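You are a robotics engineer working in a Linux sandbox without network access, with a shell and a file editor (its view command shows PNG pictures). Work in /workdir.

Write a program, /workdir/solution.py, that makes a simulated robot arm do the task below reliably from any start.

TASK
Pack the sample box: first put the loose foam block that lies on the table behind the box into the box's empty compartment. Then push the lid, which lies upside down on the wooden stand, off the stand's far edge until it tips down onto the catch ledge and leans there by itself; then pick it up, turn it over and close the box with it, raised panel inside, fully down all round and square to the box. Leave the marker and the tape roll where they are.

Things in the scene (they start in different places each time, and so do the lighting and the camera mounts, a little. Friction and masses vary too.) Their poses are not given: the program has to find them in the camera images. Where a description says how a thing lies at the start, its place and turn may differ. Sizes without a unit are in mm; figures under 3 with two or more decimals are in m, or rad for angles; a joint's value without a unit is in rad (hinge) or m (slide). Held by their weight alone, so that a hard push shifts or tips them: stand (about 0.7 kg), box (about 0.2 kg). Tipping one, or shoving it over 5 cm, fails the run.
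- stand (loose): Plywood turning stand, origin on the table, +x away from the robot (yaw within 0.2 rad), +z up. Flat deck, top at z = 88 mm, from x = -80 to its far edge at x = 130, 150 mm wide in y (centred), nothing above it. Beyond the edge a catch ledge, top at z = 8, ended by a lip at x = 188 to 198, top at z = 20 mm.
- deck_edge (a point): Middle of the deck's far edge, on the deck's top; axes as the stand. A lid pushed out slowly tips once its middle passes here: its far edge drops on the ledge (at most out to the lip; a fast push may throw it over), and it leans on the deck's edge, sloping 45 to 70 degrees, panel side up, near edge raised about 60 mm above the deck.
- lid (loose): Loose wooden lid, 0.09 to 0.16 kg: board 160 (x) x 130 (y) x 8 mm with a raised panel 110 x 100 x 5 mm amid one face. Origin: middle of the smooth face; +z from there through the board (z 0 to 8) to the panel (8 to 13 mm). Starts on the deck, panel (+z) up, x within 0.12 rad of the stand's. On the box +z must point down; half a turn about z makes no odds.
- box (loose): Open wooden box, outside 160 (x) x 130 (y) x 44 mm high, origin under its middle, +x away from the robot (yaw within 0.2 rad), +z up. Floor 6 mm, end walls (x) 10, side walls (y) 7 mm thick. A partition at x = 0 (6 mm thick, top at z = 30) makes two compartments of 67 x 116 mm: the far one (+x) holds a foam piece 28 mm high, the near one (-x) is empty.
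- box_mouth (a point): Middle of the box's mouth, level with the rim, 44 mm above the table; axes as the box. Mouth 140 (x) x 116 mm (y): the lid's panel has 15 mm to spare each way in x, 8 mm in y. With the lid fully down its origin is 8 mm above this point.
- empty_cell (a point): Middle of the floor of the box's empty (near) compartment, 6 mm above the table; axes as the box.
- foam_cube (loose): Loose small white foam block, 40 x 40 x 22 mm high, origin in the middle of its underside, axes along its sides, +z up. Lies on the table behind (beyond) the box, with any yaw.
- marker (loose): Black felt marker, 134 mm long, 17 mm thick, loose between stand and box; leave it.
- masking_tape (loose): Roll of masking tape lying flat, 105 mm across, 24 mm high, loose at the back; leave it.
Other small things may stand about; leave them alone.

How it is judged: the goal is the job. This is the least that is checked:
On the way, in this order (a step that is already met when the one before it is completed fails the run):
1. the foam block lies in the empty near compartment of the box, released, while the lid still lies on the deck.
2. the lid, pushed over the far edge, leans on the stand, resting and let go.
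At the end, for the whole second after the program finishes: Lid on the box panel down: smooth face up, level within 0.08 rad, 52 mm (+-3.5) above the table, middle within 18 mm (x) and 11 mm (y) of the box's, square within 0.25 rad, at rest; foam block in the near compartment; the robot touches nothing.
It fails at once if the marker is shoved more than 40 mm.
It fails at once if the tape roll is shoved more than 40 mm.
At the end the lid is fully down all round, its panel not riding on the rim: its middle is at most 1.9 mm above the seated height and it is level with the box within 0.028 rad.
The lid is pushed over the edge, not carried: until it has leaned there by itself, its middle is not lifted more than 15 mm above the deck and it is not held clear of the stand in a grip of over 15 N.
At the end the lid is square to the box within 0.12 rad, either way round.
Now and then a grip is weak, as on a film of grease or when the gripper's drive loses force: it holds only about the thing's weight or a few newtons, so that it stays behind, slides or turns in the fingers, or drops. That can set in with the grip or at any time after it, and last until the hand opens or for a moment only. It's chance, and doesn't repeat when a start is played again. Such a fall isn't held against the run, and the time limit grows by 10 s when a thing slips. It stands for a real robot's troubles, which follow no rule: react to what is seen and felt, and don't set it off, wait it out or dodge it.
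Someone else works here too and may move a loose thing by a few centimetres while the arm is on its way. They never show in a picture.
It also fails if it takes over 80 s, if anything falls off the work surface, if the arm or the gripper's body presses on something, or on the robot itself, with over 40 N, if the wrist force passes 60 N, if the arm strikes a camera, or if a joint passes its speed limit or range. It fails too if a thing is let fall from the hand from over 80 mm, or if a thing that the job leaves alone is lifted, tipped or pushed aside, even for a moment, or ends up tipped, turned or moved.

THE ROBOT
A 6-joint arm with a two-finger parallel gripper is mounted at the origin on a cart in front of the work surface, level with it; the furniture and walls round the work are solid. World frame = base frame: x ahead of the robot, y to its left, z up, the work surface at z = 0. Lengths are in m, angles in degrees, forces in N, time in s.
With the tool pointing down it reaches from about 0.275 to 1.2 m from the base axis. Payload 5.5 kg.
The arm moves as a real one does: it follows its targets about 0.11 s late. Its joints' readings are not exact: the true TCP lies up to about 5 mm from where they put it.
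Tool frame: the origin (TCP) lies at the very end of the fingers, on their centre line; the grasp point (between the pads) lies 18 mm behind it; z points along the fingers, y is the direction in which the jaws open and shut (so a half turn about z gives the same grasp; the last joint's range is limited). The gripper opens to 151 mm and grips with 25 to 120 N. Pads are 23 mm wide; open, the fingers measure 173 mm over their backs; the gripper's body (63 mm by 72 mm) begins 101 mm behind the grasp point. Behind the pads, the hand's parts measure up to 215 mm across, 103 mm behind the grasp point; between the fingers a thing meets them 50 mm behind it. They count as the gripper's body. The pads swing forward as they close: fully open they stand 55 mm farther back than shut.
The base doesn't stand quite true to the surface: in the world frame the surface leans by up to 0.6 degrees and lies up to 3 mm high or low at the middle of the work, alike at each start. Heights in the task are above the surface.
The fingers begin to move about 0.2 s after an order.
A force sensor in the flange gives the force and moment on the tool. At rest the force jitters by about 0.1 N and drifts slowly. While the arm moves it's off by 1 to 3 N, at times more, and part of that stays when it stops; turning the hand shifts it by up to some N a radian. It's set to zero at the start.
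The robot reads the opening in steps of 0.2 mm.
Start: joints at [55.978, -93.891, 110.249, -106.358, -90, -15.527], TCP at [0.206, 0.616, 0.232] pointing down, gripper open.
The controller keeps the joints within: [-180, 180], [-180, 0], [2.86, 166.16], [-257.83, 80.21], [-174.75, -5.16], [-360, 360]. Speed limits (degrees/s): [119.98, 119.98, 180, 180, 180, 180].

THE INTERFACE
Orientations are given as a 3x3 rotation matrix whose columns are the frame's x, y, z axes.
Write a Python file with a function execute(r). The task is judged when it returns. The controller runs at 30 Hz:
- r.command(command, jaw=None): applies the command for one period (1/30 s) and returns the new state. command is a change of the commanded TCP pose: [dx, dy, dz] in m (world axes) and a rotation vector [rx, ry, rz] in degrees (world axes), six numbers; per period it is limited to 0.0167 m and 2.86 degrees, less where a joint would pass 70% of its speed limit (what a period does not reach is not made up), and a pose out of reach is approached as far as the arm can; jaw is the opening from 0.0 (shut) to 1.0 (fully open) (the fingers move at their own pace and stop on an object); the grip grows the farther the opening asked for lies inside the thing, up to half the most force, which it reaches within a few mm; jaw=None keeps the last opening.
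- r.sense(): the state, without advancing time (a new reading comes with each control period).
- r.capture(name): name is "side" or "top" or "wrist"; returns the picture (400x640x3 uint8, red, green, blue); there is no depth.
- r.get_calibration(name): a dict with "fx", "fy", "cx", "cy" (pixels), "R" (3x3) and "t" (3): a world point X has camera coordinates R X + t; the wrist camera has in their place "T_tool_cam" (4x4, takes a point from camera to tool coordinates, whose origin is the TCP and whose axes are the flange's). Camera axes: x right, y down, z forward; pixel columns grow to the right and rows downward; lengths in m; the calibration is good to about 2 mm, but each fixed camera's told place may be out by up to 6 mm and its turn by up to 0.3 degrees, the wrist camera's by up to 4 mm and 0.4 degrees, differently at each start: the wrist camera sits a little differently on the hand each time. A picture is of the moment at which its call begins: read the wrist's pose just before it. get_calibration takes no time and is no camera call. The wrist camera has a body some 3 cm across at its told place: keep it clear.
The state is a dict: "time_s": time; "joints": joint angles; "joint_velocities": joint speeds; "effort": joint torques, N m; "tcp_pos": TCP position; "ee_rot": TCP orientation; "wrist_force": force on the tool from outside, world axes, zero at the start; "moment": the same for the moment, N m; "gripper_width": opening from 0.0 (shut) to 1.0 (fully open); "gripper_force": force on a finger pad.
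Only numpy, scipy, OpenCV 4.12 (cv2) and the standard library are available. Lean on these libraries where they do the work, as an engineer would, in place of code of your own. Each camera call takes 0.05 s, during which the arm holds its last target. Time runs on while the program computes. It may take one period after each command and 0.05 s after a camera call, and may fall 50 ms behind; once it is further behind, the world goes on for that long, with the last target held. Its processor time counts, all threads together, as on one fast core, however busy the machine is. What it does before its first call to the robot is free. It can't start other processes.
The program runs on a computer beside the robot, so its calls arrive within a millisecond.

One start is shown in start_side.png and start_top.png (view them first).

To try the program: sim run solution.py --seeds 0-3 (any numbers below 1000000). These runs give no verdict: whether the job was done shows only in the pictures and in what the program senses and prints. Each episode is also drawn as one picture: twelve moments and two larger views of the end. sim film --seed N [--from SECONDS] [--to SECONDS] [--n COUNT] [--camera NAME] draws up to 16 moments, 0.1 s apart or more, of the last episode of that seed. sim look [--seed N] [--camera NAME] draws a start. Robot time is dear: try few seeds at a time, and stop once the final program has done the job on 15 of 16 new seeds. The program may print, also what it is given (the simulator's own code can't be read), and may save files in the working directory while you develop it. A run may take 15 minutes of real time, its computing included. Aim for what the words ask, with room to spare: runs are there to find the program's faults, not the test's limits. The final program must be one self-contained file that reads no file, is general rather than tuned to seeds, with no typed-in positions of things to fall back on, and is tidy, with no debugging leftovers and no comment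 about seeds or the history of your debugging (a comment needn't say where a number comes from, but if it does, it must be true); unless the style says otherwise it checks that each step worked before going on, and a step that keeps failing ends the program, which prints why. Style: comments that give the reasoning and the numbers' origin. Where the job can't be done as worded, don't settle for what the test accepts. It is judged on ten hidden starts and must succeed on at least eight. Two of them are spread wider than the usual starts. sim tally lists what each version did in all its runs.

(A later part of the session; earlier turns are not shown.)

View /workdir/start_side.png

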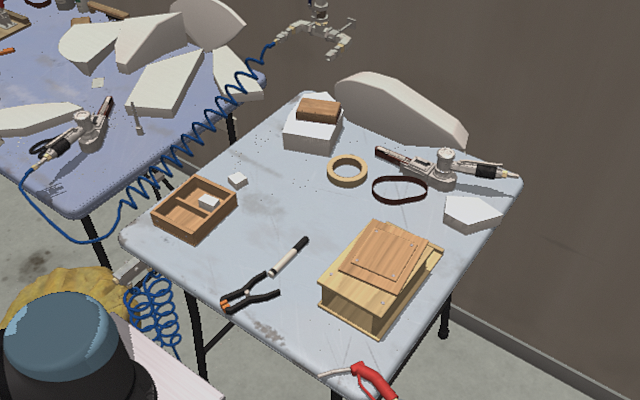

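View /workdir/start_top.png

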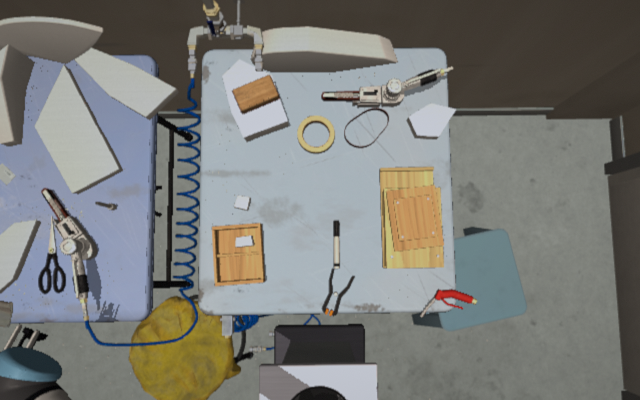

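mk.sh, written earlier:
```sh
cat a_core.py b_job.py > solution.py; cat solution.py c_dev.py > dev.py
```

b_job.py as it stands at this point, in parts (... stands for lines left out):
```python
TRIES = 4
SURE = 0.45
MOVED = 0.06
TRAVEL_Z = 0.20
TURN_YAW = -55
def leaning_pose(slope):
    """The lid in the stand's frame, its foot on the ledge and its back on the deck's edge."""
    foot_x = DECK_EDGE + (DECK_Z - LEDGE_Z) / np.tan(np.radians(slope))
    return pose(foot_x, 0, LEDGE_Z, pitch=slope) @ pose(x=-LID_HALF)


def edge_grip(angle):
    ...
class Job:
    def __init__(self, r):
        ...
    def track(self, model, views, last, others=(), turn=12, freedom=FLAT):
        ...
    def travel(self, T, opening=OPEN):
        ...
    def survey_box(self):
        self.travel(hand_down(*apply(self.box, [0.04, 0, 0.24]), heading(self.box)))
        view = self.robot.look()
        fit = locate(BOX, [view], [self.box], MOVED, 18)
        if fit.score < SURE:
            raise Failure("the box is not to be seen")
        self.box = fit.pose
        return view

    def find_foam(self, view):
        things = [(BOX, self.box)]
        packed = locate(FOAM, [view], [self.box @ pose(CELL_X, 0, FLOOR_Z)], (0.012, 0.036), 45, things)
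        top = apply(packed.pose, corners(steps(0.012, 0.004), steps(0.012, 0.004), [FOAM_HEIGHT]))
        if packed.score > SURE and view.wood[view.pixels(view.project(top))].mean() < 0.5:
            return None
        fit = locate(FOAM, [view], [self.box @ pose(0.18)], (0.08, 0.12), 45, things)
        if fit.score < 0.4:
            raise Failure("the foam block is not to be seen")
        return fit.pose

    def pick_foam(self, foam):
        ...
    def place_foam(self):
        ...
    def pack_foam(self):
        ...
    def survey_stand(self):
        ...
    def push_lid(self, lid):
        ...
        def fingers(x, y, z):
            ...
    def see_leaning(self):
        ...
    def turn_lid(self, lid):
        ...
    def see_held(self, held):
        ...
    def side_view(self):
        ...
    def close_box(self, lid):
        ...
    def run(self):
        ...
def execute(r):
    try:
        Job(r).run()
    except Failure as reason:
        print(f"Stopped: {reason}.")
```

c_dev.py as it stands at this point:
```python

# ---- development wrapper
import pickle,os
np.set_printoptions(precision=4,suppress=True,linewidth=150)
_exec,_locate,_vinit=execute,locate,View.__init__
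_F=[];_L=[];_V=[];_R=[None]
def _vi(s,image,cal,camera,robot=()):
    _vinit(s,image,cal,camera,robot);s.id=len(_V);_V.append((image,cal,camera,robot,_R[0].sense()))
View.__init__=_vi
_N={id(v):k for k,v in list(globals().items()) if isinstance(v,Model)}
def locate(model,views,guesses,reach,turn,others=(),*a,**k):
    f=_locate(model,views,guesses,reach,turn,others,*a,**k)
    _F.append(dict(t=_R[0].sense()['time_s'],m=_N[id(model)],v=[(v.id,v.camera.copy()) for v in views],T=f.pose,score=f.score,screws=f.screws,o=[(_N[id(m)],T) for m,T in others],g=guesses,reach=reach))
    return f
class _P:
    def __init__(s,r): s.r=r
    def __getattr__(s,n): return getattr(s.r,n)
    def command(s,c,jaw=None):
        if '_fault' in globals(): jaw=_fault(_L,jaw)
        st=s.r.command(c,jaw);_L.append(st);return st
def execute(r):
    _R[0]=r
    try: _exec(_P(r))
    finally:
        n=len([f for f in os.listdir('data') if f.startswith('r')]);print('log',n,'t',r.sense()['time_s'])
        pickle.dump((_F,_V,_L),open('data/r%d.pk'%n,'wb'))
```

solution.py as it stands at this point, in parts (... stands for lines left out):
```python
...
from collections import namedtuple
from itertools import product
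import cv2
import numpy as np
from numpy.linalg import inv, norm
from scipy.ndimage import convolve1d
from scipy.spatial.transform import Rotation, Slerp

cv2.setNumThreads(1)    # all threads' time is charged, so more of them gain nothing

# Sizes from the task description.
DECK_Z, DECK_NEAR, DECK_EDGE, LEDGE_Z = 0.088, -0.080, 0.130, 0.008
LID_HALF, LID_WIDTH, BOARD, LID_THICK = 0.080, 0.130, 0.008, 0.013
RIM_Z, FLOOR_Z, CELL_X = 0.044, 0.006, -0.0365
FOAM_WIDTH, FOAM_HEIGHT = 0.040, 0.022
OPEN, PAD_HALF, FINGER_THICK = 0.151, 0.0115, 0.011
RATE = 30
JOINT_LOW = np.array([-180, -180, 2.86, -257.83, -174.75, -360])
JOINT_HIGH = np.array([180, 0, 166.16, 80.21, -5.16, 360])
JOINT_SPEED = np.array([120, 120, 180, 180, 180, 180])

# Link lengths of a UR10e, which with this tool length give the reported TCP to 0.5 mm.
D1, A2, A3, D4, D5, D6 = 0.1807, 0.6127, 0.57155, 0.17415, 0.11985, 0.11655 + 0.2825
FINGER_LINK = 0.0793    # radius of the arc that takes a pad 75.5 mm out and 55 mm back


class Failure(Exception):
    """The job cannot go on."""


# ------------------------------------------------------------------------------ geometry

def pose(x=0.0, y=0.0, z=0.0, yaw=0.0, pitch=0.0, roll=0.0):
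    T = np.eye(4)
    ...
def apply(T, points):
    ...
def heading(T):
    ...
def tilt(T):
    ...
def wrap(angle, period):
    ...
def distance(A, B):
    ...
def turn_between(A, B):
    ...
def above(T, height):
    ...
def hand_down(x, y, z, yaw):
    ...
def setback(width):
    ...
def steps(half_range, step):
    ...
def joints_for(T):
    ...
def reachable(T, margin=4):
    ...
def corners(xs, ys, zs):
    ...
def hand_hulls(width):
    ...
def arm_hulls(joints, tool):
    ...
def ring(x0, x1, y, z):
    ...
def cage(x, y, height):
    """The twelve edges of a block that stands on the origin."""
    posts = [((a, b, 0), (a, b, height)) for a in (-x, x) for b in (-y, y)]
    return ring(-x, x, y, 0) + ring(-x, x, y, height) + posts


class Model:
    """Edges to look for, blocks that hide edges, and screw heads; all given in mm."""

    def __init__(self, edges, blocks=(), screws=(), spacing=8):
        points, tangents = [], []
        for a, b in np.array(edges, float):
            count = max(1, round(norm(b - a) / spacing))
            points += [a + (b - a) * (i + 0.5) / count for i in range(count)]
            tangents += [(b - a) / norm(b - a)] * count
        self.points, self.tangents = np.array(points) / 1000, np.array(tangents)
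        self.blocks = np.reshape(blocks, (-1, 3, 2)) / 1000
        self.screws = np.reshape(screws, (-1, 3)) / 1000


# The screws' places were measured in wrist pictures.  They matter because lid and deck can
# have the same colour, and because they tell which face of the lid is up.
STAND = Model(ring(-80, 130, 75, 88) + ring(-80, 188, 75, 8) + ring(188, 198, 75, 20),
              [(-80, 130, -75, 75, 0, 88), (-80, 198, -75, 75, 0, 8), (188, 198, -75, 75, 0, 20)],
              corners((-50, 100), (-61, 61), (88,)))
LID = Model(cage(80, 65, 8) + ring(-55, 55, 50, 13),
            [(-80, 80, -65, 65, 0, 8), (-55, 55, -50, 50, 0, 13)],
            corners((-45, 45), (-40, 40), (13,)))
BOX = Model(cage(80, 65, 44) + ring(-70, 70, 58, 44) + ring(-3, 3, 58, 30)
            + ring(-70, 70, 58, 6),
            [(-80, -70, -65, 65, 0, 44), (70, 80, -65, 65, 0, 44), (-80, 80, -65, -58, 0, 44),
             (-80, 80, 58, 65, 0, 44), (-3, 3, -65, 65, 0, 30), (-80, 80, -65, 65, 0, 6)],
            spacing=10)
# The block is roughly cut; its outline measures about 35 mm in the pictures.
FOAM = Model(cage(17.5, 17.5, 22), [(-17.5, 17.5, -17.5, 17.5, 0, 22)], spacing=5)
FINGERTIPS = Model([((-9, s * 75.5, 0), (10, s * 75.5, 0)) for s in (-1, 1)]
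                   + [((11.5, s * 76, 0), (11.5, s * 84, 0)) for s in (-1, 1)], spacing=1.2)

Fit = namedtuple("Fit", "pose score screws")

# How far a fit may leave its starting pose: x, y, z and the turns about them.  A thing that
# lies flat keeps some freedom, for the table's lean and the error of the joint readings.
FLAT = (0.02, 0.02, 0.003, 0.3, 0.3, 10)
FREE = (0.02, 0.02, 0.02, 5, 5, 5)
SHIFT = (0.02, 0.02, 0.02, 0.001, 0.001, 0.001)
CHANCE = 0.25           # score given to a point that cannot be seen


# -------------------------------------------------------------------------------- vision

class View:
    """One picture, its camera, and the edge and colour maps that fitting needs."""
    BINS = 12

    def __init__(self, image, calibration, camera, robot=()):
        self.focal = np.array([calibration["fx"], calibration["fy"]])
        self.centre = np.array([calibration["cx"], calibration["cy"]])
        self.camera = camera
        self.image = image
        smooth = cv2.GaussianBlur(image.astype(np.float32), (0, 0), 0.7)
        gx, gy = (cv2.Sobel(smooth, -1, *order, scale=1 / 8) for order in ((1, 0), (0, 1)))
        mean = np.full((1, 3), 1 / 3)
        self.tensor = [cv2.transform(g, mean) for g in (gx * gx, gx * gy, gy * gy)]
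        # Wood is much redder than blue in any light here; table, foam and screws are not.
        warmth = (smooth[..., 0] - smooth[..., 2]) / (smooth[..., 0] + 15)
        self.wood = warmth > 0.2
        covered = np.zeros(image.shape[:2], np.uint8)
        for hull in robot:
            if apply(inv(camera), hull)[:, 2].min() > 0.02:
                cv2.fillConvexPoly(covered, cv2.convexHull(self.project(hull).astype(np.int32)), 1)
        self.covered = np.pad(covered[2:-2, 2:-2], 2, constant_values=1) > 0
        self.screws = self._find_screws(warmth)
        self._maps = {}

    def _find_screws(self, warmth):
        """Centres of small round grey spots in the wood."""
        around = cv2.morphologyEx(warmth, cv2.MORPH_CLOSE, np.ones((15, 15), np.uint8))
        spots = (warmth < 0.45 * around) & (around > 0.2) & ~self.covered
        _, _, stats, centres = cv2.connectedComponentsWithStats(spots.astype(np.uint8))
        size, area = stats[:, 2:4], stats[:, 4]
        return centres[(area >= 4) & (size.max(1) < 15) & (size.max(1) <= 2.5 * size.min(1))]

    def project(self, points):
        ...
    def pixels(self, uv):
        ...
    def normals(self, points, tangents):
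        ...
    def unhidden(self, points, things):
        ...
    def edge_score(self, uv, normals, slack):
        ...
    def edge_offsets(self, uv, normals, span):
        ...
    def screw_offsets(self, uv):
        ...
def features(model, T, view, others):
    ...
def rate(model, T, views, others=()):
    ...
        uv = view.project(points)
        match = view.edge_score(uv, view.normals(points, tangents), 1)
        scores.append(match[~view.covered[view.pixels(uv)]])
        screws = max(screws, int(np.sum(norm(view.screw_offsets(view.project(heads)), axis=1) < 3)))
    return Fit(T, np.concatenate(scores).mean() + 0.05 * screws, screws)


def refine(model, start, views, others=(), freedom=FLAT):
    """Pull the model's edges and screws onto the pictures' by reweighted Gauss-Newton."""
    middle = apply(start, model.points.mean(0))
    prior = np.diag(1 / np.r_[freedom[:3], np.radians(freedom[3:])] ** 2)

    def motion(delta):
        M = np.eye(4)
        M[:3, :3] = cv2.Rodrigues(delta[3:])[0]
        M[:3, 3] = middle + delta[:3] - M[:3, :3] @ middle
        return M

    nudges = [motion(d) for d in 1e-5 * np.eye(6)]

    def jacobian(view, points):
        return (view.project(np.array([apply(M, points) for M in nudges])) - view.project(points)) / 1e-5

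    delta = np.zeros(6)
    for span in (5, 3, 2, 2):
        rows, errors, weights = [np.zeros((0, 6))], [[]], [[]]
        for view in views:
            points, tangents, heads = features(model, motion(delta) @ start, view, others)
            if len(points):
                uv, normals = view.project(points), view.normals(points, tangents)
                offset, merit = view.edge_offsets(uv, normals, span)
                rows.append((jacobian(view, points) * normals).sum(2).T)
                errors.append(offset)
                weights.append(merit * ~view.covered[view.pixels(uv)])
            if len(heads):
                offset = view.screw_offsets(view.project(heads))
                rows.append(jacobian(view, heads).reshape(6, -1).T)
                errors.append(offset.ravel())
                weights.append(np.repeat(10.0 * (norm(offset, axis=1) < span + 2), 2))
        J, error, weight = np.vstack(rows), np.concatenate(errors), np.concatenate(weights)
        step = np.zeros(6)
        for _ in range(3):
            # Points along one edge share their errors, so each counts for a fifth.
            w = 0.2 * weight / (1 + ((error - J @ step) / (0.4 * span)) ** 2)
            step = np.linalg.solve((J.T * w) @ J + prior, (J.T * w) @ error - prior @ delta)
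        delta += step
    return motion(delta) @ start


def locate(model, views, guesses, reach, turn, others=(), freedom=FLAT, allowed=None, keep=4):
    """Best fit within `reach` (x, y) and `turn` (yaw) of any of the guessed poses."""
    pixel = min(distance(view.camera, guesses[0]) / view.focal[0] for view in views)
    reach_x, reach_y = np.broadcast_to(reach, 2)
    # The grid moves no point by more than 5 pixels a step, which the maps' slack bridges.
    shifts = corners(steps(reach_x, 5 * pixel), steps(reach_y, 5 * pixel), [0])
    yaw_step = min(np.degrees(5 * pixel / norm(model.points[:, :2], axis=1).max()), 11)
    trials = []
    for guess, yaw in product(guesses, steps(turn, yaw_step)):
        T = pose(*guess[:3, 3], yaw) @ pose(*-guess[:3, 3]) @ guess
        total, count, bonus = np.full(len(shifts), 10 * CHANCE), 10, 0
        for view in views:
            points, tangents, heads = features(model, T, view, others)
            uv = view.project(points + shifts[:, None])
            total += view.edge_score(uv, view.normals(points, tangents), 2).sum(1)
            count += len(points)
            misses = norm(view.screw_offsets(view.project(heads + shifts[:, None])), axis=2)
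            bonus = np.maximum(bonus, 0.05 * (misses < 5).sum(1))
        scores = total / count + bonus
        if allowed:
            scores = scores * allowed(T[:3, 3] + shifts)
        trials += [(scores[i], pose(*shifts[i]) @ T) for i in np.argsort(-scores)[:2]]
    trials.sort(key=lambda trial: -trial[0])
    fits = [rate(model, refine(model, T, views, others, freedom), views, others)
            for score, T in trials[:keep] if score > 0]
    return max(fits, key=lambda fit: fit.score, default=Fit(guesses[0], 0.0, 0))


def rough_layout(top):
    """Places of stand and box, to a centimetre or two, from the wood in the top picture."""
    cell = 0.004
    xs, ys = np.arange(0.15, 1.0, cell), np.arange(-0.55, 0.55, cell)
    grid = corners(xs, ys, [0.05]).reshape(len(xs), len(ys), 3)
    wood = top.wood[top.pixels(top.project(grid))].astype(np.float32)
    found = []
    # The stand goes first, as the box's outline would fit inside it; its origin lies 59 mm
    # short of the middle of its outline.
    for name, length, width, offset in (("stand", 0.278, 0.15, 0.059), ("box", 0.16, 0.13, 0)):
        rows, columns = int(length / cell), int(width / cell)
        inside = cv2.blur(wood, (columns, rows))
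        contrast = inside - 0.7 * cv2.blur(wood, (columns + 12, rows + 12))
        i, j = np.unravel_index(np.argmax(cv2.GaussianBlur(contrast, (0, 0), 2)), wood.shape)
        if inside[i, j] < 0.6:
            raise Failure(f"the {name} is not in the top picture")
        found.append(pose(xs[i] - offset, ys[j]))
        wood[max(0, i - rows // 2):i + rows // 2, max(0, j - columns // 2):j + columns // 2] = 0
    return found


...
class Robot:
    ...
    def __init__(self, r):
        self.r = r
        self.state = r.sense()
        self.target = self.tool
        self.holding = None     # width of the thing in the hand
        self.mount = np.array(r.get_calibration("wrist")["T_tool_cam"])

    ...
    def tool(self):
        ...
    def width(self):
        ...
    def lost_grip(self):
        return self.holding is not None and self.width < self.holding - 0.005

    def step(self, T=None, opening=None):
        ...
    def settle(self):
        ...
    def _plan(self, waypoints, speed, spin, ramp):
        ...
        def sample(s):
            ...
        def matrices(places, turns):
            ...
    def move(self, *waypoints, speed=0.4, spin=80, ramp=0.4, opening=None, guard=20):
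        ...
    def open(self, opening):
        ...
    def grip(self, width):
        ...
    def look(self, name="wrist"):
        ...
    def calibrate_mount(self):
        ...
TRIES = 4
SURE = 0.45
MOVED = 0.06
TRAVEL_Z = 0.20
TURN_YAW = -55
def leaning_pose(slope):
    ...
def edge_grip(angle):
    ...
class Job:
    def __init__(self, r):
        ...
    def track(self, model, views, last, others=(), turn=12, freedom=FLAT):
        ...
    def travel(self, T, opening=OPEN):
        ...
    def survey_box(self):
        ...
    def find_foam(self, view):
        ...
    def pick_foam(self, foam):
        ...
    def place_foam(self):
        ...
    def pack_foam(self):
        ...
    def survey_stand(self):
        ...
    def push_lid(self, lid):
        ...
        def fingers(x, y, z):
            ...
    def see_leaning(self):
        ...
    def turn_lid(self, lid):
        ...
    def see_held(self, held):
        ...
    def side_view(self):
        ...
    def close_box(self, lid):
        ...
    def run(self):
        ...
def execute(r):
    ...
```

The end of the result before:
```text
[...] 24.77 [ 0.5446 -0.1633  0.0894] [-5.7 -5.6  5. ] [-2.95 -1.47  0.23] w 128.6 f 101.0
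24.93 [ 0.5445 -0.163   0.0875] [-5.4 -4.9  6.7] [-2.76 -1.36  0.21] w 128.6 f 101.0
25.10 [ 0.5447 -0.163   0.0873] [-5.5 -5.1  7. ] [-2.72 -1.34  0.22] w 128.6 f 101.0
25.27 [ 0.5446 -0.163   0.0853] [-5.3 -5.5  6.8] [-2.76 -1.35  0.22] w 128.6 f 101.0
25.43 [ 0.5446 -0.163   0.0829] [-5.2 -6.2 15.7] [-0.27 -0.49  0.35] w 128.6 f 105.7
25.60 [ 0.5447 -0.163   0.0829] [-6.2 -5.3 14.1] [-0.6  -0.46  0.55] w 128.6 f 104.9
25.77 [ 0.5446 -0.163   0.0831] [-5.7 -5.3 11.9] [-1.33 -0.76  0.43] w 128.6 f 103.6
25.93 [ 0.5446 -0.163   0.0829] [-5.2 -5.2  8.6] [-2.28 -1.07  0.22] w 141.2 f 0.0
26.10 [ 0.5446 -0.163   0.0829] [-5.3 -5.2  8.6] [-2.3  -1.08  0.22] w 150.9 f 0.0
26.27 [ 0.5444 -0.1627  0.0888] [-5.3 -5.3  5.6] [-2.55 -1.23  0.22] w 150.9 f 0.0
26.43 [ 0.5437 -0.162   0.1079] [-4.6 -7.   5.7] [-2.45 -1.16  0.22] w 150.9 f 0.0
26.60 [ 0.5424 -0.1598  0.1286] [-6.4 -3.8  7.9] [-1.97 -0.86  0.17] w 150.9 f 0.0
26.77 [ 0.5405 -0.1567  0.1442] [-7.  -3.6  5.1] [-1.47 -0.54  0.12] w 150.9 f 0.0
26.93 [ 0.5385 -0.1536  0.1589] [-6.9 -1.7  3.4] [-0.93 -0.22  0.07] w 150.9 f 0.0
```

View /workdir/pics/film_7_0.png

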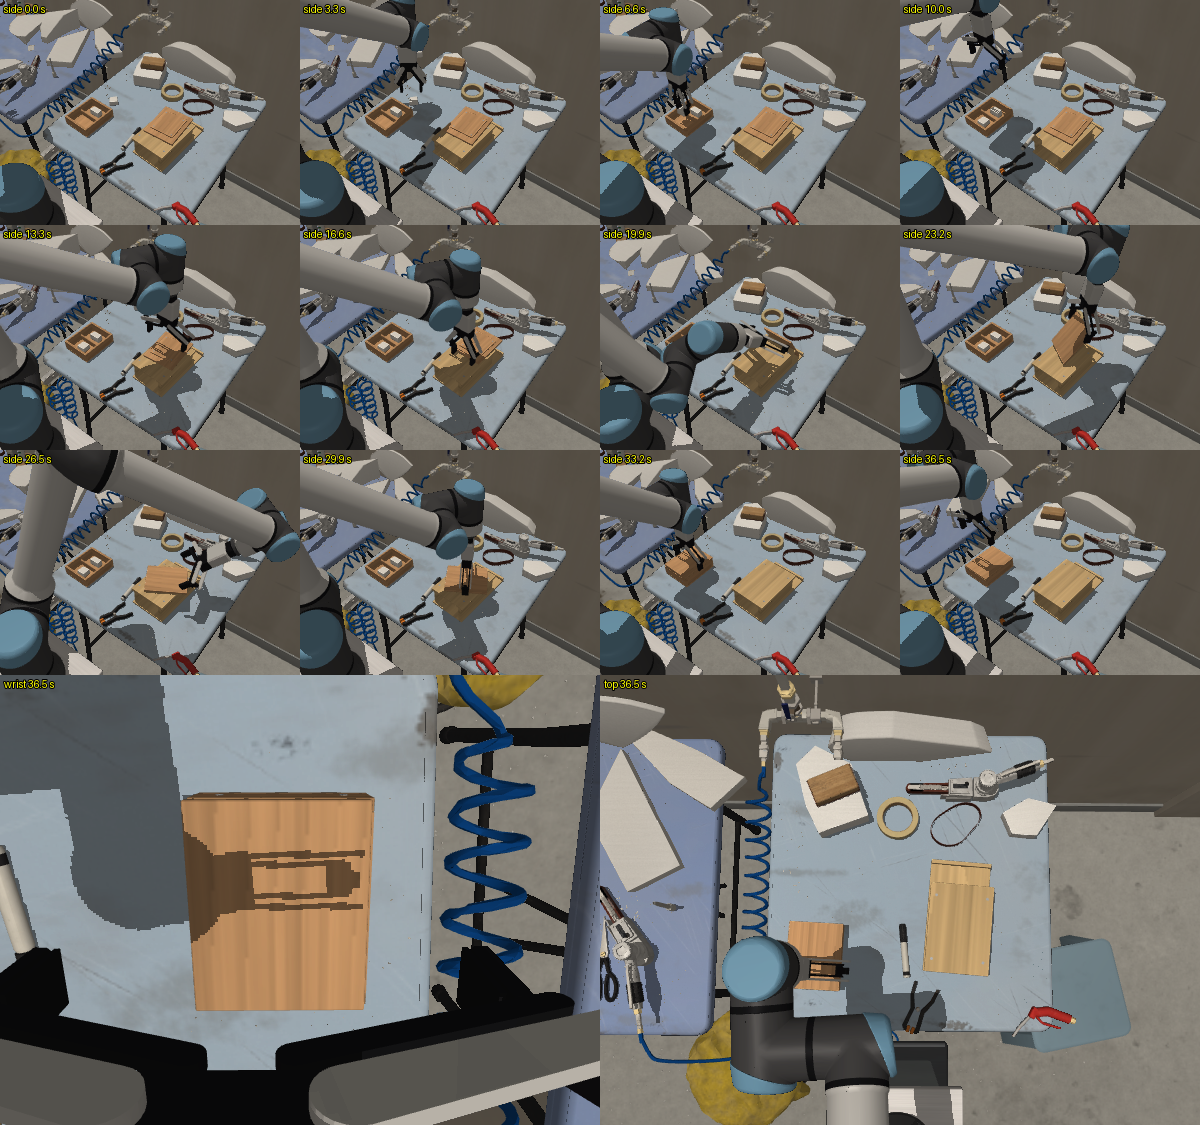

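```bash
cd /workdir; python3 - <<'E'
s=open('a_core.py').read()
def rep(a,b):
    global s
    assert a in s,a
    s=s.replace(a,b)
rep('FOAM_WIDTH, FOAM_HEIGHT = 0.040, 0.022\n','FOAM_HEIGHT = 0.022\n')
rep('and 55 mm back\n','and 55 mm back\nFOAM_WIDTH = 0.035      # the block is roughly cut: pictures and gripper both give about 35 mm\n')
rep('''    """Edges to look for, blocks that hide edges, and screw heads; all given in mm."""

    def __init__(self, edges, blocks=(), screws=(), spacing=8):''','''    """Edges to look for, solid blocks, screw heads and inner points to test the colour at (mm)."""

    def __init__(self, edges, blocks=(), screws=(), core=(), wooden=True, spacing=8):''')
rep('''        self.screws = np.reshape(screws, (-1, 3)) / 1000
''','''        self.screws = np.reshape(screws, (-1, 3)) / 1000
        self.core, self.wooden = np.reshape(core, (-1, 3)) / 1000, wooden
''')
rep('(-40, 40), (13,)))','(-40, 40), (13,)), corners(steps(72, 8), steps(56, 8), (4,)))')
rep('# The block is roughly cut; its outline measures about 35 mm in the pictures.\n','')
rep('17.5, 0, 22)], spacing=5)','17.5, 0, 22)],\n             core=corners(steps(12, 6), steps(12, 6), (20,)), wooden=False, spacing=5)')
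rep('''        warmth = (smooth[..., 0] - smooth[..., 2]) / (smooth[..., 0] + 15)
        self.wood = warmth > 0.2
''','''        self.warmth = (smooth[..., 0] - smooth[..., 2]) / (smooth[..., 0] + 15)
        self.wood = self.warmth > 0.2
''')
rep('self._find_screws(warmth)','self._find_screws()');rep('_find_screws(self, warmth)','_find_screws(self)')
rep('morphologyEx(warmth,','morphologyEx(self.warmth,');rep('(warmth < 0.45','(self.warmth < 0.45')
a=s.index('def rate(');b=s.index('def refine(')
s=s[:a]+'''def wrong_colour(model, T, view, others):
    """Share of the thing's inside that is not of its material.

    This is what tells the closed box from the open one, which has the same outline.
    """
    points = apply(T, model.core)
    at = view.pixels(view.project(points[view.unhidden(points, others)]))
    warmth = view.warmth[at][~view.covered[at]]
    if len(warmth) < 5:
        return 0.0
    return np.mean(warmth < max(0.14, 0.5 * np.median(warmth)) if model.wooden else warmth > 0.25)


def rate(model, T, views, others=()):
    """Score a pose: its edges' mean match, more for each screw, less for the wrong colour."""
    scores, screws = [np.full(10, CHANCE)], 0
    for view in views:
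        points, tangents, heads = features(model, T, view, others)
        uv = view.project(points)
        match = view.edge_score(uv, view.normals(points, tangents), 1)
        scores.append(match[~view.covered[view.pixels(uv)]])
        screws = max(screws, np.sum(norm(view.screw_offsets(view.project(heads)), axis=1) < 3))
    # The open box shows foam on an eighth of its area; the rough block may overlap wood a little.
    wrong = wrong_colour(model, T, views[0], others)
    penalty = 4 * max(0, wrong - 0.02) if model.wooden else 0.5 * max(0, wrong - 0.2)
    return Fit(T, np.concatenate(scores).mean() + 0.05 * screws - min(penalty, 0.5))


'''+s[b:]
rep('"pose score screws"','"pose score"');rep('Fit(guesses[0], 0.0, 0)','Fit(guesses[0], 0.0)')
rep('''    fits = [rate(model, refine(model, T, views, others, freedom), views, others)
            for score, T in trials[:keep] if score > 0]
    return max(fits, key=lambda fit: fit.score, default=Fit(guesses[0], 0.0))
''','''    return best(rate(model, refine(model, T, views, others, freedom), views, others)
                for _, T in trials[:keep])


def best(fits):
    return max(fits, key=lambda fit: fit.score)


def track(model, views, last, others=(), turn=12, freedom=FLAT):
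    """Find a thing again: where it was, unless it fits clearly better a few cm away."""
    near = locate(model, views, [last], 0.004, 2, others, freedom, keep=2)
    far = locate(model, views, [last], MOVED, turn, others, freedom)
    return far if far.score > near.score + 0.05 else near
''')
rep(', allowed=None, keep=4',', keep=4')
rep('''        if allowed:
            scores = scores * allowed(T[:3, 3] + shifts)
''','''        if len(model.core):
            at = views[0].pixels(views[0].project(apply(T, model.core[::11]) + shifts[:, None]))
            wrong = views[0].warmth[at] < 0.14 if model.wooden else views[0].warmth[at] > 0.25
            scores -= np.minimum(2 * np.mean(wrong & ~views[0].covered[at], axis=1), 0.2)
''')
rep('''that cannot be seen
''','''that cannot be seen
SURE = 0.45             # true fits score 0.5 to 0.9
MOVED = 0.06            # how far someone may have moved a thing since it was last seen
''')
rep('''def rough_layout(top):''','''def stray_wood(view, things):
    """Points over the table where the view shows a patch of wood that is none of the things."""
    mask = (view.wood & ~view.covered).astype(np.uint8)
    for model, T in things:
        for block in model.blocks:
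            outline = view.project(apply(T, corners(*block))).astype(np.int32)
            cv2.fillConvexPoly(mask, cv2.convexHull(outline), 0)
    # From the survey height this removes what is under 3 cm wide, such as the tape roll's wall.
    mask = cv2.morphologyEx(mask, cv2.MORPH_OPEN, np.ones((25, 25), np.uint8))
    centres = cv2.connectedComponentsWithStats(mask)[3][1:]
    rays = np.c_[(centres - view.centre) / view.focal, np.ones(len(centres))] @ view.camera[:3, :3].T
    eye = view.camera[:3, 3]
    return eye + rays * (0.025 - eye[2]) / rays[:, 2:]


def rough_layout(top):''')
rep('''Fit = namedtuple''','''
def resting(model, x, y, floor, **turn):
    """The thing turned as given, with its lowest edge at the floor's height."""
    T = pose(x, y, 0, **turn)
    return above(T, floor - apply(T, model.points)[:, 2].min())


def clearance(tool, opening, things):
    """Least distance from the fingers and their links to the blocks of the things."""
    hulls = hand_hulls(opening)
    points = apply(tool, np.vstack([(h[:, None] + h).reshape(-1, 3) / 2 for h in hulls]))
    gaps = []
    for model, T in things:
        local = apply(inv(T), points)[:, None]
        gaps.append(np.maximum(model.blocks[..., 0] - local, local - model.blocks[..., 1]).max(2).min())
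    return min(gaps)


Fit = namedtuple''')
rep('self.width < self.holding - 0.005','self.width < self.holding + 0.0008')
rep('self.holding = None     # width of the thing in the hand','self.holding = None     # while a thing is held: the opening the fingers would close to')
a=s.index('    def move(');b=s.index('    def look(')
s=s[:a]+'''    def move(self, *waypoints, speed=0.4, spin=80, ramp=0.4, opening=None, guard=15):
        """Follow the waypoints; False if cut short by a touch or by losing what is held."""
        rest = np.array(self.state["wrist_force"])
        for T in self._plan(waypoints, speed, spin, ramp):
            before = self.tool
            self.step(T, opening)
            # Turning the hand shifts the reading, by up to 0.15 N a degree: let the zero follow.
            drift = 0.2 * norm(turn_between(before, self.tool))
            rest += np.clip(self.state["wrist_force"] - rest, -drift, drift)
            if norm(self.state["wrist_force"] - rest) > guard:
                # The target runs ahead of the arm: take it back to just short of the touch.
                lead = self.target[:3, 3] - self.tool[:3, 3]
                relief = pose(*-0.0004 * lead / (norm(lead) + 1e-9)) @ self.tool
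                for back in [relief] if norm(lead) < 0.005 else self._plan([relief], 0.45, 80, 0):
                    self.step(back)
                self.settle()
                return False
            if self.lost_grip:
                break
        self.settle()
        return not self.lost_grip

    def touch_down(self, T, doubt=0.005):
        """Lower the hand to about T until it feels the surface, whose height is in some doubt."""
        # A touch peaks at about 2.5 N for each mm/s, so only a crawl can stop in time.
        if self.move(above(T, doubt), speed=0.08, spin=40, ramp=0.3, guard=6):
            self.move(above(T, -0.005), speed=0.006 + 0.2 * min(doubt - 0.005, 0.02), ramp=0.1, guard=2.5)

    def open(self, opening):
        self.holding = None
        for _ in range(2 * RATE):
            self.step(opening=opening)
            if abs(self.width - opening) < 0.002:
                break

    def grip(self, T, width, opening, doubt=0.004):
        """Advance on a thing and grip it, the tool ending near T; False if it is not held.

        The pads swing forward as they close, which would press the thing onto what it lies
        on.  So they close slowly while the hand backs off by as much.
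        """
        deep = T @ pose(z=setback(opening) - setback(width))
        self.open(opening)
        if self.move(deep @ pose(z=-doubt - 0.025), deep @ pose(z=-doubt), speed=0.08, ramp=0.3, guard=6):
            self.move(deep, speed=0.01, ramp=0.1, guard=3)
        if distance(self.target, deep) > 0.012:
            return False
        start, rest, give = self.target, self.state["wrist_force"], 0.0
        shut = width - 0.005    # far enough inside the thing for the full grip
        for asked in np.r_[np.arange(opening, shut, -0.025 / RATE), [shut] * 10]:
            give += 0.0004 * ((rest - self.state["wrist_force"]) @ start[:3, 2] > 5)
            self.step(start @ pose(z=setback(asked) - setback(opening) - give), asked)
        self.holding = shut
        # A sound grip is at least 25 N.
        return not self.lost_grip and self.state["gripper_force"] > 12

'''+s[b:]
open('a_core.py','w').write(s)
E
cat > b_job.py <<'E'


# ----------------------------------------------------------------------------------- job

TRIES = 4
TRAVEL_Z = 0.20         # fingertips clear the leaning lid, whose top is at about 0.16
LID_OPENING = 0.147
SEAT = pose(z=RIM_Z + BOARD, pitch=180)     # the lid on the box, in the box's frame
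# The lid is laid on the deck askew, which brings the wrist out to the right instead of
# towards the back wall.
TURN_YAW = -55
# Where the pads take the leaning lid: 24 mm from its top, so that they clear the deck and
# the lid clears the fingers' links.
PINCH = pose(-0.056, 0, 0.001)


def leaning_pose(slope):
    """The lid in the stand's frame, its foot on the ledge and its back on the deck's edge."""
    foot_x = DECK_EDGE + (DECK_Z - LEDGE_Z) / np.tan(np.radians(slope))
    return pose(foot_x, 0, LEDGE_Z, pitch=slope) @ pose(x=-LID_HALF)


def edge_grip(angle):
    """Tool in the lid's frame, coming from the smooth side at this angle to the board."""
    return PINCH @ pose(pitch=90 - angle) @ pose(z=0.011 + setback(LID_WIDTH))


def grip_angle(lid):
    """The widest angle to the leaning lid, up to 27 degrees, that the joints allow."""
    for angle in range(27, 4, -1):
        grip = lid @ edge_grip(angle)
        # Under 25 degrees of slope the wrist camera, which hangs below, comes near the deck.
        if tilt(grip) > 115 and reachable(grip, 3) and reachable(grip @ pose(z=-0.05), 3):
            return angle
    raise Failure("the leaning lid is out of reach")


def face_grip(panel_up, x=0.0):
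    """Tool in the frame of the lying lid, the fingertips 7 mm down the board's 8 mm sides."""
    face = pose(x, 0, BOARD, pitch=180) if panel_up else pose(x)
    return face @ pose(z=0.007 + setback(LID_WIDTH))


def facing(lid, yaw):
    """Of the lid's two equal poses half a turn apart, the one heading nearer this yaw."""
    return lid if abs(wrap(heading(lid) - yaw, 360)) <= 90 else lid @ pose(yaw=180)


class Job:
    def __init__(self, r):
        self.robot = Robot(r)
        self.robot.calibrate_mount()
        self.stand, self.box = rough_layout(self.robot.look("top"))
        self.side_fix = None
        self.overshoot = 0.005      # how far the lid's middle is pushed past the edge
        self.has_leaned = False

    @property
    def furniture(self):
        return [(STAND, self.stand), (BOX, self.box)]

    def run(self):
        self.pack_foam()
        lid = self.survey_stand()
        tried = []
        while step := self.next_step(lid):
            if tried.count(step) == TRIES:
                raise Failure(f"the step '{step.__name__}' has failed {TRIES} times")
            tried.append(step)
            print(f"{self.robot.state['time_s']:.1f} s: {step.__name__}")
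            lid = step(facing(lid, heading(self.stand)))
            if lid is None:
                lid = self.find_lid()
        print("The box is packed and closed.")

    def next_step(self, lid):
        """The step that the lid's pose calls for; None once it is seated.

        Each step returns the lid's pose as seen afterwards, or None if it has lost the lid.
        """
        off = inv(self.box @ SEAT) @ facing(lid, heading(self.box))
        # With the panel on the rim the lid would be 8 mm aside and 2 degrees or more aslant.
        if np.all(np.abs(off[:3, 3]) < (0.008, 0.005, 0.004)) and abs(heading(off)) < 3 and tilt(off) < 1.5:
            return None
        if tilt(lid) > 130:
            return self.close_box
        on_stand = inv(self.stand) @ facing(lid, heading(self.stand))
        x, y, z = on_stand[:3, 3]
        if abs(heading(on_stand)) < 25 and abs(y) < 0.05:
            if 40 < tilt(lid) < 85 and abs(x - DECK_EDGE) < 0.04 and on_stand[0, 2] > 0:
                self.has_leaned = True
                return self.turn_lid
            if tilt(lid) < 10 and z > DECK_Z - 0.015:
                return self.push_lid
        if self.has_leaned and tilt(lid) < 50:
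            return self.return_to_deck
        raise Failure("the lid lies where it can be neither pushed nor gripped")

    # ---- shared moves and looks

    def go(self, *waypoints, **how):
        if not self.robot.move(*waypoints, **how):
            raise Failure("the empty hand ran into something")

    def travel(self, T):
        """Take the hand, opening it, over everything on the table to T."""
        here = self.robot.target
        self.go(above(here, max(0, TRAVEL_Z - here[2, 3])), T, opening=OPEN)

    def side_view(self):
        """A side picture, its camera shifted to agree with the wrist camera about the box."""
        view = self.robot.look("side")
        if self.side_fix is None:
            fit = locate(BOX, [view], [self.box], 0.02, 0, [(STAND, self.stand)],
                         (0.01, 0.01, 0.003, 0.1, 0.1, 0.2))
            self.side_fix = self.box @ inv(fit.pose)
        view.camera = self.side_fix @ view.camera
        return view

    def hover(self, model, thing, hand, others=(), turn=12, freedom=FLAT, opening=OPEN):
        """Go to hand(thing) and look, until the thing is where it was expected; None if lost."""
        for _ in range(TRIES):
            self.go(hand(thing), opening=opening)
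            fit = track(model, [self.robot.look()], thing, others, turn, freedom)
            if fit.score < SURE - 0.1:
                return None
            moved, thing = distance(thing, fit.pose), fit.pose
            if moved < 0.007:
                break
        return thing

    def update_stand(self, views, others=()):
        fit = track(STAND, views, self.stand, others)
        if fit.score > SURE:
            self.stand = fit.pose

    def update_box(self, views, others=()):
        fit = track(BOX, views, self.box, others)
        if fit.score > SURE:
            self.box = fit.pose

    # ---- the foam block

    def pack_foam(self):
        robot = self.robot
        for attempt in range(TRIES + 1):
            foam = self.find_foam(self.survey_box(), touched=attempt > 0)
            x, y, z = (inv(self.box) @ foam)[:3, 3]
            if abs(x - CELL_X) < 0.02 and abs(y) < 0.045 and z < FLOOR_Z + 0.006 and tilt(foam) < 10:
                return
            if attempt == TRIES:
                raise Failure("the foam block does not get into its compartment")
            print(f"{robot.state['time_s']:.1f} s: pack_foam")
            # A block that fell into the box lies at a doubtful height among other things.
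            doubt = 0.025 if abs(x) < 0.1 and abs(y) < 0.085 else 0.004
            if self.pick_foam(foam, doubt):
                self.place_foam(doubt)
            robot.open(max(robot.width, FOAM_WIDTH + 0.016))
            self.go(above(robot.target, 0.05), ramp=0.3)

    def survey_box(self):
        self.travel(hand_down(*apply(self.box, [0.03, 0, 0.24]), heading(self.box)))
        view = self.robot.look()
        fit = locate(BOX, [view], [self.box], MOVED, 18)
        if fit.score < SURE:
            raise Failure("the box is not to be seen")
        self.box = fit.pose
        return [view, self.side_view()]

    def find_foam(self, views, touched):
        def search(views, guesses, reach, turn=45):
            return locate(FOAM, views, [self.box @ g for g in guesses], reach, turn, self.furniture, keep=8)

        if not touched:
            fit = search(views, [pose(0.18)], (0.09, 0.13))
        else:
            fit = search(views[:1], [pose(CELL_X, 0, FLOOR_Z)], (0.015, 0.04))
            if fit.score < SURE:
                fallen = [resting(FOAM, 0, 0, floor, pitch=pitch)
                          for floor, pitch in product((FLOOR_Z, 0.02, 0.034), (0, 30, 60))]
                fit = best([fit, search(views, [pose(0.08)], (0.19, 0.15)),
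                            search(views, fallen, (0.09, 0.05), 180)])
        if fit.score < SURE - 0.1:
            raise Failure("the foam block is not to be seen")
        return fit.pose

    def foam_grip(self, foam):
        """Tool pose and opening for the block, with room for the fingers beside the box's walls."""
        x, y, z = apply(foam, [0, 0, FOAM_HEIGHT / 2])
        yaw = wrap(heading(foam), 90)
        options = [(hand_down(x, y, z - 0.007 - setback(FOAM_WIDTH), angle), opening)
                   for opening in (0.06, 0.05) for angle in (yaw, yaw - np.copysign(90, yaw))]
        if tilt(foam) > 15:     # only the faces that stand upright will do
            options = [o for o in options if abs(o[0][:3, 1] @ foam[:3, 1]) > 0.7]
        return max(options, key=lambda option: min(clearance(*option, self.furniture), 0.004))

    def pick_foam(self, foam, doubt):
        foam = self.hover(FOAM, foam, lambda T: above(self.foam_grip(T)[0], 0.06),
                          self.furniture, 45, opening=0.07)
        if foam is None:
            return False
        grip, opening = self.foam_grip(foam)
        if norm(turn_between(self.robot.target, grip)) > 10:
            self.go(above(grip, 0.06))
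        return self.robot.grip(grip, FOAM_WIDTH, opening, doubt)

    def place_foam(self, doubt):
        robot = self.robot
        tips = 0.004 - setback(FOAM_WIDTH)      # the TCP's height over the block's underside
        cell = hand_down(CELL_X, 0, FLOOR_Z + tips, 0)
        lift = [above(robot.target, 0.08 - robot.target[2, 3])]
        for _ in range(TRIES):
            aimed_at = self.box
            if not robot.move(*lift, above(self.box @ cell, 0.06), speed=0.3):
                return
            lift = []
            self.update_box([robot.look(), self.side_view()],
                            [(FOAM, robot.tool @ pose(z=tips, pitch=180)), (STAND, self.stand)])
            if distance(aimed_at @ cell, self.box @ cell) < 0.006:
                break
        # The block may have slid down in the fingers.
        view, held = robot.look(), robot.tool @ pose(z=tips, pitch=180)
        fit = locate(FOAM, [view], [above(held, -slid) for slid in np.arange(0, 0.018, 0.003)], 0.002, 5)
        robot.touch_down(self.box @ cell, max(doubt, held[2, 3] - fit.pose[2, 3] + 0.005))

    # ---- finding the lid

    def survey_stand(self):
        self.travel(hand_down(*apply(self.stand, [0.025, 0, 0.28]), heading(self.stand)))
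        view = self.robot.look()
        stand = locate(STAND, [view], [self.stand], MOVED + 0.01, 18)
        lid = locate(LID, [view], [stand.pose @ pose(0.05, 0, DECK_Z)], (0.08, 0.05), 20)
        if min(stand.score, lid.score) < SURE:
            raise Failure("the stand with the lid on its deck is not to be seen")
        self.stand = stand.pose
        self.update_stand([view], [(LID, lid.pose)])
        return lid.pose

    def fit_leaning(self, views):
        guesses = [self.stand @ leaning_pose(slope) for slope in range(46, 77, 2)]
        return locate(LID, views, guesses, (0.002, 0.04), 2, [(STAND, self.stand)],
                      (0.004, 0.02, 0.004, 2, 2, 4))

    def find_lid(self):
        """Look for a lid that has slipped away, round the place where the hand is."""
        robot = self.robot
        x, y = robot.tool[:2, 3]
        print(f"{robot.state['time_s']:.1f} s: the lid is not where it should be; looking for it")
        robot.open(OPEN)
        for back in (0.05, -0.05, 0.13):
            self.travel(hand_down(np.clip(x - back, 0.36, 0.66), y, 0.3, 0))
            views = [robot.look(), self.side_view()]
            self.update_stand(views)
            self.update_box(views)
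            fit = self.search_lid(views)
            if fit.score > SURE + 0.05:
                return fit.pose
        raise Failure("the lid is not to be found")

    def search_lid(self, views):
        def search(place, floor, reach, slopes=()):
            turns = [{}] + [{axis: sign * slope} for axis in ("pitch", "roll")
                            for sign in (-1, 1) for slope in slopes]
            guesses = [resting(LID, *place[:2], floor + 0.002, **turn) for turn in turns]
            freedom = FREE if slopes else FLAT
            found = locate(LID, views[:1], guesses, reach, 90, self.furniture, freedom, keep=12).pose
            # The outline is the same either way up; the side picture settles height and slope.
            faces = found, found @ pose(z=BOARD + 0.003, pitch=180)
            return best(locate(LID, views, [above(T, dz) for dz in steps(0.008 * bool(slopes), 0.008)],
                               0.004, 2, self.furniture, freedom) for T in faces)

        deck, rim = apply(self.stand, [0.025, 0, DECK_Z]), apply(self.box, [0, 0, RIM_Z])
        fits = [self.fit_leaning(views), search(deck, deck[2], (0.1, 0.07))]
        if wrong_colour(LID, self.box @ SEAT, views[0], ()) < 0.08:     # foam is covered
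            fits.append(search(rim, rim[2] - 0.004, 0.06, [6]))
        for place in stray_wood(views[0], self.furniture):
            if norm(place[:2] - self.robot.tool[:2, 3]) < 0.3:
                fit = search(place, self.box[2, 3], 0.045, (8, 18, 30, 42))
                # A fit that accounts for stray wood beats one on the deck's own edges.
                fits.append(Fit(fit.pose, fit.score + 0.1 * (fit.score > SURE)))
        return best(fits)

    def see_held(self, expected):
        """The gripped lid in the tool frame, even if it has slid or turned; None if not seen."""
        view = self.robot.look()
        # In this frame the jaws' axis is z, so slipping is a shift in x, y and a yaw.
        jaws = pose(roll=90) @ pose(z=0.011 + setback(LID_WIDTH))
        view.camera = jaws @ self.robot.mount
        freedom = (0.005, 0.005, 0.001, 0.5, 0.5, 4)
        fit = locate(LID, [view], [jaws @ expected], 0.002, 0, freedom=freedom, keep=2)
        turned = [pose(yaw=angle) @ jaws @ expected for angle in steps(100, 2.5)]
        slipped = locate(LID, [view], turned, 0.02, 0, freedom=freedom)
        if slipped.score > fit.score + 0.08:
            fit = slipped
        return inv(jaws) @ fit.pose if fit.score > SURE - 0.1 else None

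    # ---- handling the lid

    def push_lid(self, lid):
        """Push the lid over the edge with both fingertips, which also squares it to the stand."""
        robot, opening = self.robot, 0.08
        lid = self.hover(LID, lid, lambda T: hand_down(*apply(T, [-0.02, 0, 0.03]), heading(self.stand)))
        if lid is None:
            return None
        self.update_stand([robot.look()], [(LID, lid)])
        rear = apply(inv(self.stand) @ lid, corners([-LID_HALF], (-0.055, 0.055), [0]))
        x, y = rear[:, 0].min() - 0.008, (inv(self.stand) @ lid)[1, 3]

        def fingers(x, y, z):
            """Tool pose that puts the fingertips' front edge here in the stand's frame."""
            return self.stand @ hand_down(x - PAD_HALF, y, z - setback(opening), 0)

        deck = (DECK_Z + rear[:, 2].mean()) / 2
        self.go(fingers(x, y, deck + 0.035), opening=opening, speed=0.2)
        robot.open(opening)
        # The board is only 8 mm thick, so the deck's height is felt if there is room behind it.
        if x > DECK_NEAR + 0.005:
            robot.touch_down(fingers(x, y, deck), 0.006)
            deck = (inv(self.stand) @ robot.tool)[2, 3] + setback(opening)
        z, end = deck + 0.003, DECK_EDGE - LID_HALF + self.overshoot
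        self.overshoot = min(self.overshoot + 0.004, 0.013)     # a repeated push goes farther
        self.go(fingers(x, y, z), ramp=0.15)
        # The last stretch is slow, so that the lid tips instead of being thrown.
        if robot.move(fingers(max(x, end - 0.014), y, z), speed=0.04, ramp=0.2, guard=8):
            robot.move(fingers(end, y, z), speed=0.015, ramp=0.1, guard=8)
        self.go(above(robot.target, 0.015) @ pose(x=0.02), speed=0.06, ramp=0.2)
        return self.face_leaning(self.stand @ pose(y=y) @ leaning_pose(60))

    def face_leaning(self, lid):
        """Line the open hand up behind the leaning lid and look at it; None if it is not there."""
        for _ in range(TRIES):
            self.go(lid @ edge_grip(grip_angle(lid)) @ pose(z=-0.05), speed=0.2, spin=60, opening=OPEN)
            view = self.robot.look()
            fit = track(STAND, [view, self.side_view()], self.stand, [(LID, lid), (BOX, self.box)])
            # The deck is seen at a glancing angle from here: only a clear shift is believed.
            if fit.score > SURE and distance(fit.pose, self.stand) > 0.006:
                self.stand = fit.pose
            fit = self.fit_leaning([view])
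            if fit.score < SURE:
                return None
            moved, lid = distance(lid @ PINCH, fit.pose @ PINCH), fit.pose
            if moved < 0.007:
                break
        return lid

    def turn_lid(self, lid):
        """Take the leaning lid, turn it over above the deck and lay it there, panel down."""
        robot = self.robot
        lid = self.face_leaning(lid)
        if lid is None:
            return None
        held = inv(edge_grip(grip_angle(lid)))
        if not robot.grip(lid @ inv(held), LID_WIDTH, LID_OPENING):
            robot.open(OPEN)
            return self.face_leaning(lid)

        def hand(x, y, z, yaw, pitch):
            """Tool pose that puts the lid's gripped point here in the stand's frame."""
            return self.stand @ pose(x, y, z, yaw, pitch) @ inv(held @ PINCH)

        # At this height a lid that swings down in the fingers still clears the deck by 12 mm.
        high = DECK_Z + LID_HALF - PINCH[0, 3] + 0.012
        if not robot.move(above(robot.target, 0.03), hand(0.12, 0, high, 0, 75), hand(0.06, 0, high, -10, 105),
                          hand(0.02, 0, high, -30, 150), speed=0.2, spin=70) and robot.lost_grip:
            return None
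        held = self.see_held(held)
        if held is None or tilt(robot.tool @ held) < 135:
            return self.lean_again(held)
        # The hand draws away as it sinks, so that a sagging lid is laid down and not jammed.
        if not robot.move(hand(0.065, -0.03, high - 0.025, -45, 160), hand(0.07, -0.046, DECK_Z + 0.06, TURN_YAW, 168),
                          speed=0.15, guard=8) and robot.lost_grip:
            return None
        seen = self.see_held(held)
        held = held if seen is None or tilt(robot.tool @ seen) < 160 else seen
        # The hand stays 22 degrees or more above level, to keep its body off the deck.
        T = pose(0.035, 0, 0, TURN_YAW, min(178, 248 - tilt(held))) @ inv(held)
        tips = corners((-PAD_HALF, PAD_HALF), [0], [-setback(LID_WIDTH)])
        lowest = apply(T, np.vstack([apply(held, LID.points), tips]))[:, 2].min()
        robot.touch_down(self.stand @ above(T, DECK_Z - lowest))
        robot.open(OPEN)
        x, y = (inv(self.stand) @ robot.tool @ held)[:2, 3]
        lid = self.stand @ pose(x, y, DECK_Z + LID_THICK, TURN_YAW, 180)
        self.go(above(robot.target, 0.03), above(lid, 0.08))
        fit = track(LID, [robot.look()], lid)
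        return fit.pose if fit.score > SURE else None

    def lean_again(self, held):
        """Put a lid that has turned in the fingers back against the stand, to grip it afresh."""
        robot = self.robot
        print(f"{robot.state['time_s']:.1f} s: the lid has turned in the fingers; leaning it again")
        robot.move(self.stand @ pose(DECK_EDGE + 0.035, 0, 0.26, pitch=90) @ inv(PINCH) @ edge_grip(25),
                   speed=0.15, spin=60)
        if not robot.lost_grip:
            held = self.see_held(inv(edge_grip(25)) if held is None else held)
        if robot.lost_grip:
            return None
        if held is None:
            raise Failure("the lid in the hand is not to be seen")
        lean = leaning_pose(61)
        path = [above(lean, 0.1)]
        if abs(tilt(robot.tool @ held) - 90) < 20:
            # It may hang loose: stand its foot on the ledge first, then tip it back.
            foot = apply(lean, [LID_HALF, 0, 0])
            upright = self.stand @ pose(*foot, pitch=90) @ pose(x=-LID_HALF) @ inv(held)
            robot.move(above(upright, 0.09), speed=0.15)
            robot.touch_down(upright, 0.012)
            foot = apply(inv(self.stand) @ robot.target @ held, [LID_HALF, 0, 0])
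            path = [pose(*foot, pitch=pitch) @ pose(x=-LID_HALF) for pitch in (80, 72, 64)]
        else:
            path.append(pose(0.002, 0, 0.005) @ lean)
        robot.move(*[self.stand @ T @ inv(held) for T in path], speed=0.08, spin=40, guard=6)
        lost = robot.lost_grip
        robot.open(OPEN)
        if lost:
            return None
        self.go(robot.target @ pose(z=-0.06))
        return self.face_leaning(self.stand @ lean)

    def pick_flat(self, lid):
        """Grip the lying lid from above; returns its pose in the tool frame, or None."""
        panel_up, level = tilt(lid) < 90, abs(lid[2, 2]) > 0.999
        lid = self.hover(LID, lid, lambda T: T @ face_grip(panel_up) @ pose(z=-max(0.03, 0.13 - T[2, 3])),
                         freedom=FLAT if level else (0.02, 0.02, 0.004, 2, 2, 10))
        if lid is None:
            return None

        def room(grip):
            deep = lid @ grip @ pose(z=setback(LID_OPENING) - setback(LID_WIDTH))
            return min(clearance(deep, LID_OPENING, self.furniture), -0.001)

        grip = max((face_grip(panel_up, x) for x in sorted(steps(0.06, 0.015), key=abs)), key=room)
        if room(grip) < -0.008:
            raise Failure("there is no room for the fingers beside the lid")
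        on_deck = level and lid[2, 3] > DECK_Z - 0.01
        return inv(grip) if self.robot.grip(lid @ grip, LID_WIDTH, LID_OPENING, 0.004 if on_deck else 0.012) else None

    def carry(self, held, lid):
        """Lift the lid above the deck's height and bring it to this pose."""
        here, there = self.robot.target, lid @ inv(held)
        start = here @ held
        height = DECK_Z + 0.04 + LID_HALF * np.sin(np.radians(tilt(start)))
        return self.robot.move(above(here, max(0.02, height - start[2, 3])),
                               above(there, max(0, height - lid[2, 3])), there, speed=0.3)

    def return_to_deck(self, lid):
        """Lay a lid that has fallen panel up on the deck again, ready to be pushed."""
        held, goal = self.pick_flat(lid), self.stand @ pose(0.08, 0, DECK_Z)
        if held is None or not self.carry(held, above(goal, 0.03)):
            return None
        self.robot.touch_down(goal @ inv(held), 0.008)
        self.robot.open(OPEN)
        self.overshoot = 0.005
        return self.hover(LID, goal, lambda T: above(T @ face_grip(True), 0.06))

    def close_box(self, lid):
        robot = self.robot
        held = self.pick_flat(lid)
        if held is None or not self.carry(held, above(self.box @ SEAT, 0.035)):
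            return None
        # The lid hides the box from the wrist camera, so the side camera checks its place.
        for _ in range(TRIES):
            seen = self.see_held(held)
            held = held if seen is None else seen
            fit = track(BOX, [self.side_view()], self.box, [(LID, robot.tool @ held), (STAND, self.stand)],
                        freedom=(0.02, 0.02, 0.0002, 0.01, 0.01, 10))
            if fit.score < SURE or (distance(fit.pose, self.box) < 0.003
                                    and norm(turn_between(fit.pose, self.box)) < 2):
                break
            self.box = fit.pose
            if not robot.move(above(self.box @ SEAT, 0.035) @ inv(held), speed=0.15):
                return None
        robot.touch_down(self.box @ SEAT @ inv(held), 0.008)
        robot.open(OPEN)
        self.go(above(robot.target, 0.04), self.box @ hand_down(-0.03, 0, 0.16, 0))
        views = [robot.look(), self.side_view()]
        fit = track(LID, views[:1], self.box @ SEAT, freedom=(0.02, 0.02, 0.004, 1.5, 1.5, 10))
        self.update_box(views, [(LID, fit.pose), (STAND, self.stand)])
        return fit.pose if fit.score > SURE + 0.1 else None


def execute(r):
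    try:
        Job(r).run()
    except Failure as reason:
        print(f"Stopped: {reason}.")
E
sed -i 's/screws=f.screws/screws=0/' c_dev.py; sh mk.sh; sim run dev.py --seeds 1-4
```

```text
seed 1: ran (55.49 s, 7.04 s of it while the program computed)
  peaks (forces smoothed over 0.04 s; joint_speed as a share of its limit): {'wrist_N': 13.91, 'joint_speed': 0.6}
  printed:
    2.5 s: pack_foam
    16.4 s: push_lid
    28.1 s: turn_lid
    43.3 s: close_box
    The box is packed and closed.
    log 1 t 54.1333
seed 2: ran (64.13 s, 8.87 s of it while the program computed)
  peaks (forces smoothed over 0.04 s; joint_speed as a share of its limit): {'wrist_N': 14.87, 'joint_speed': 0.6}
  printed:
    3.0 s: pack_foam
    10.8 s: pack_foam
    26.2 s: push_lid
    36.9 s: turn_lid
    52.3 s: close_box
    The box is packed and closed.
    log 3 t 62.775
seed 3: ran (55.63 s, 7.55 s of it while the program computed)
  peaks (forces smoothed over 0.04 s; joint_speed as a share of its limit): {'wrist_N': 18.24, 'joint_speed': 0.6}
  printed:
    2.4 s: pack_foam
    15.8 s: push_lid
    27.3 s: turn_lid
    43.0 s: close_box
    The box is packed and closed.
    log 2 t 54.2833
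seed 4: ran (63.84 s, 8.74 s of it while the program computed)
  peaks (forces smoothed over 0.04 s; joint_speed as a share of its limit): {'wrist_N': 14.71, 'joint_speed': 0.6}
  printed:
    3.2 s: pack_foam
    10.8 s: pack_foam
    25.4 s: push_lid
    36.5 s: turn_lid
    51.8 s: close_box
    The box is packed and closed.
    log 4 t 62.4917
seed 1 drawn, picture: /workdir/pics/film_11_1.png
seed 2 drawn, picture: /workdir/pics/film_11_2.png
seed 3 drawn, picture: /workdir/pics/film_11_3.png
seed 4 drawn, picture: /workdir/pics/film_11_4.png
4 run
```

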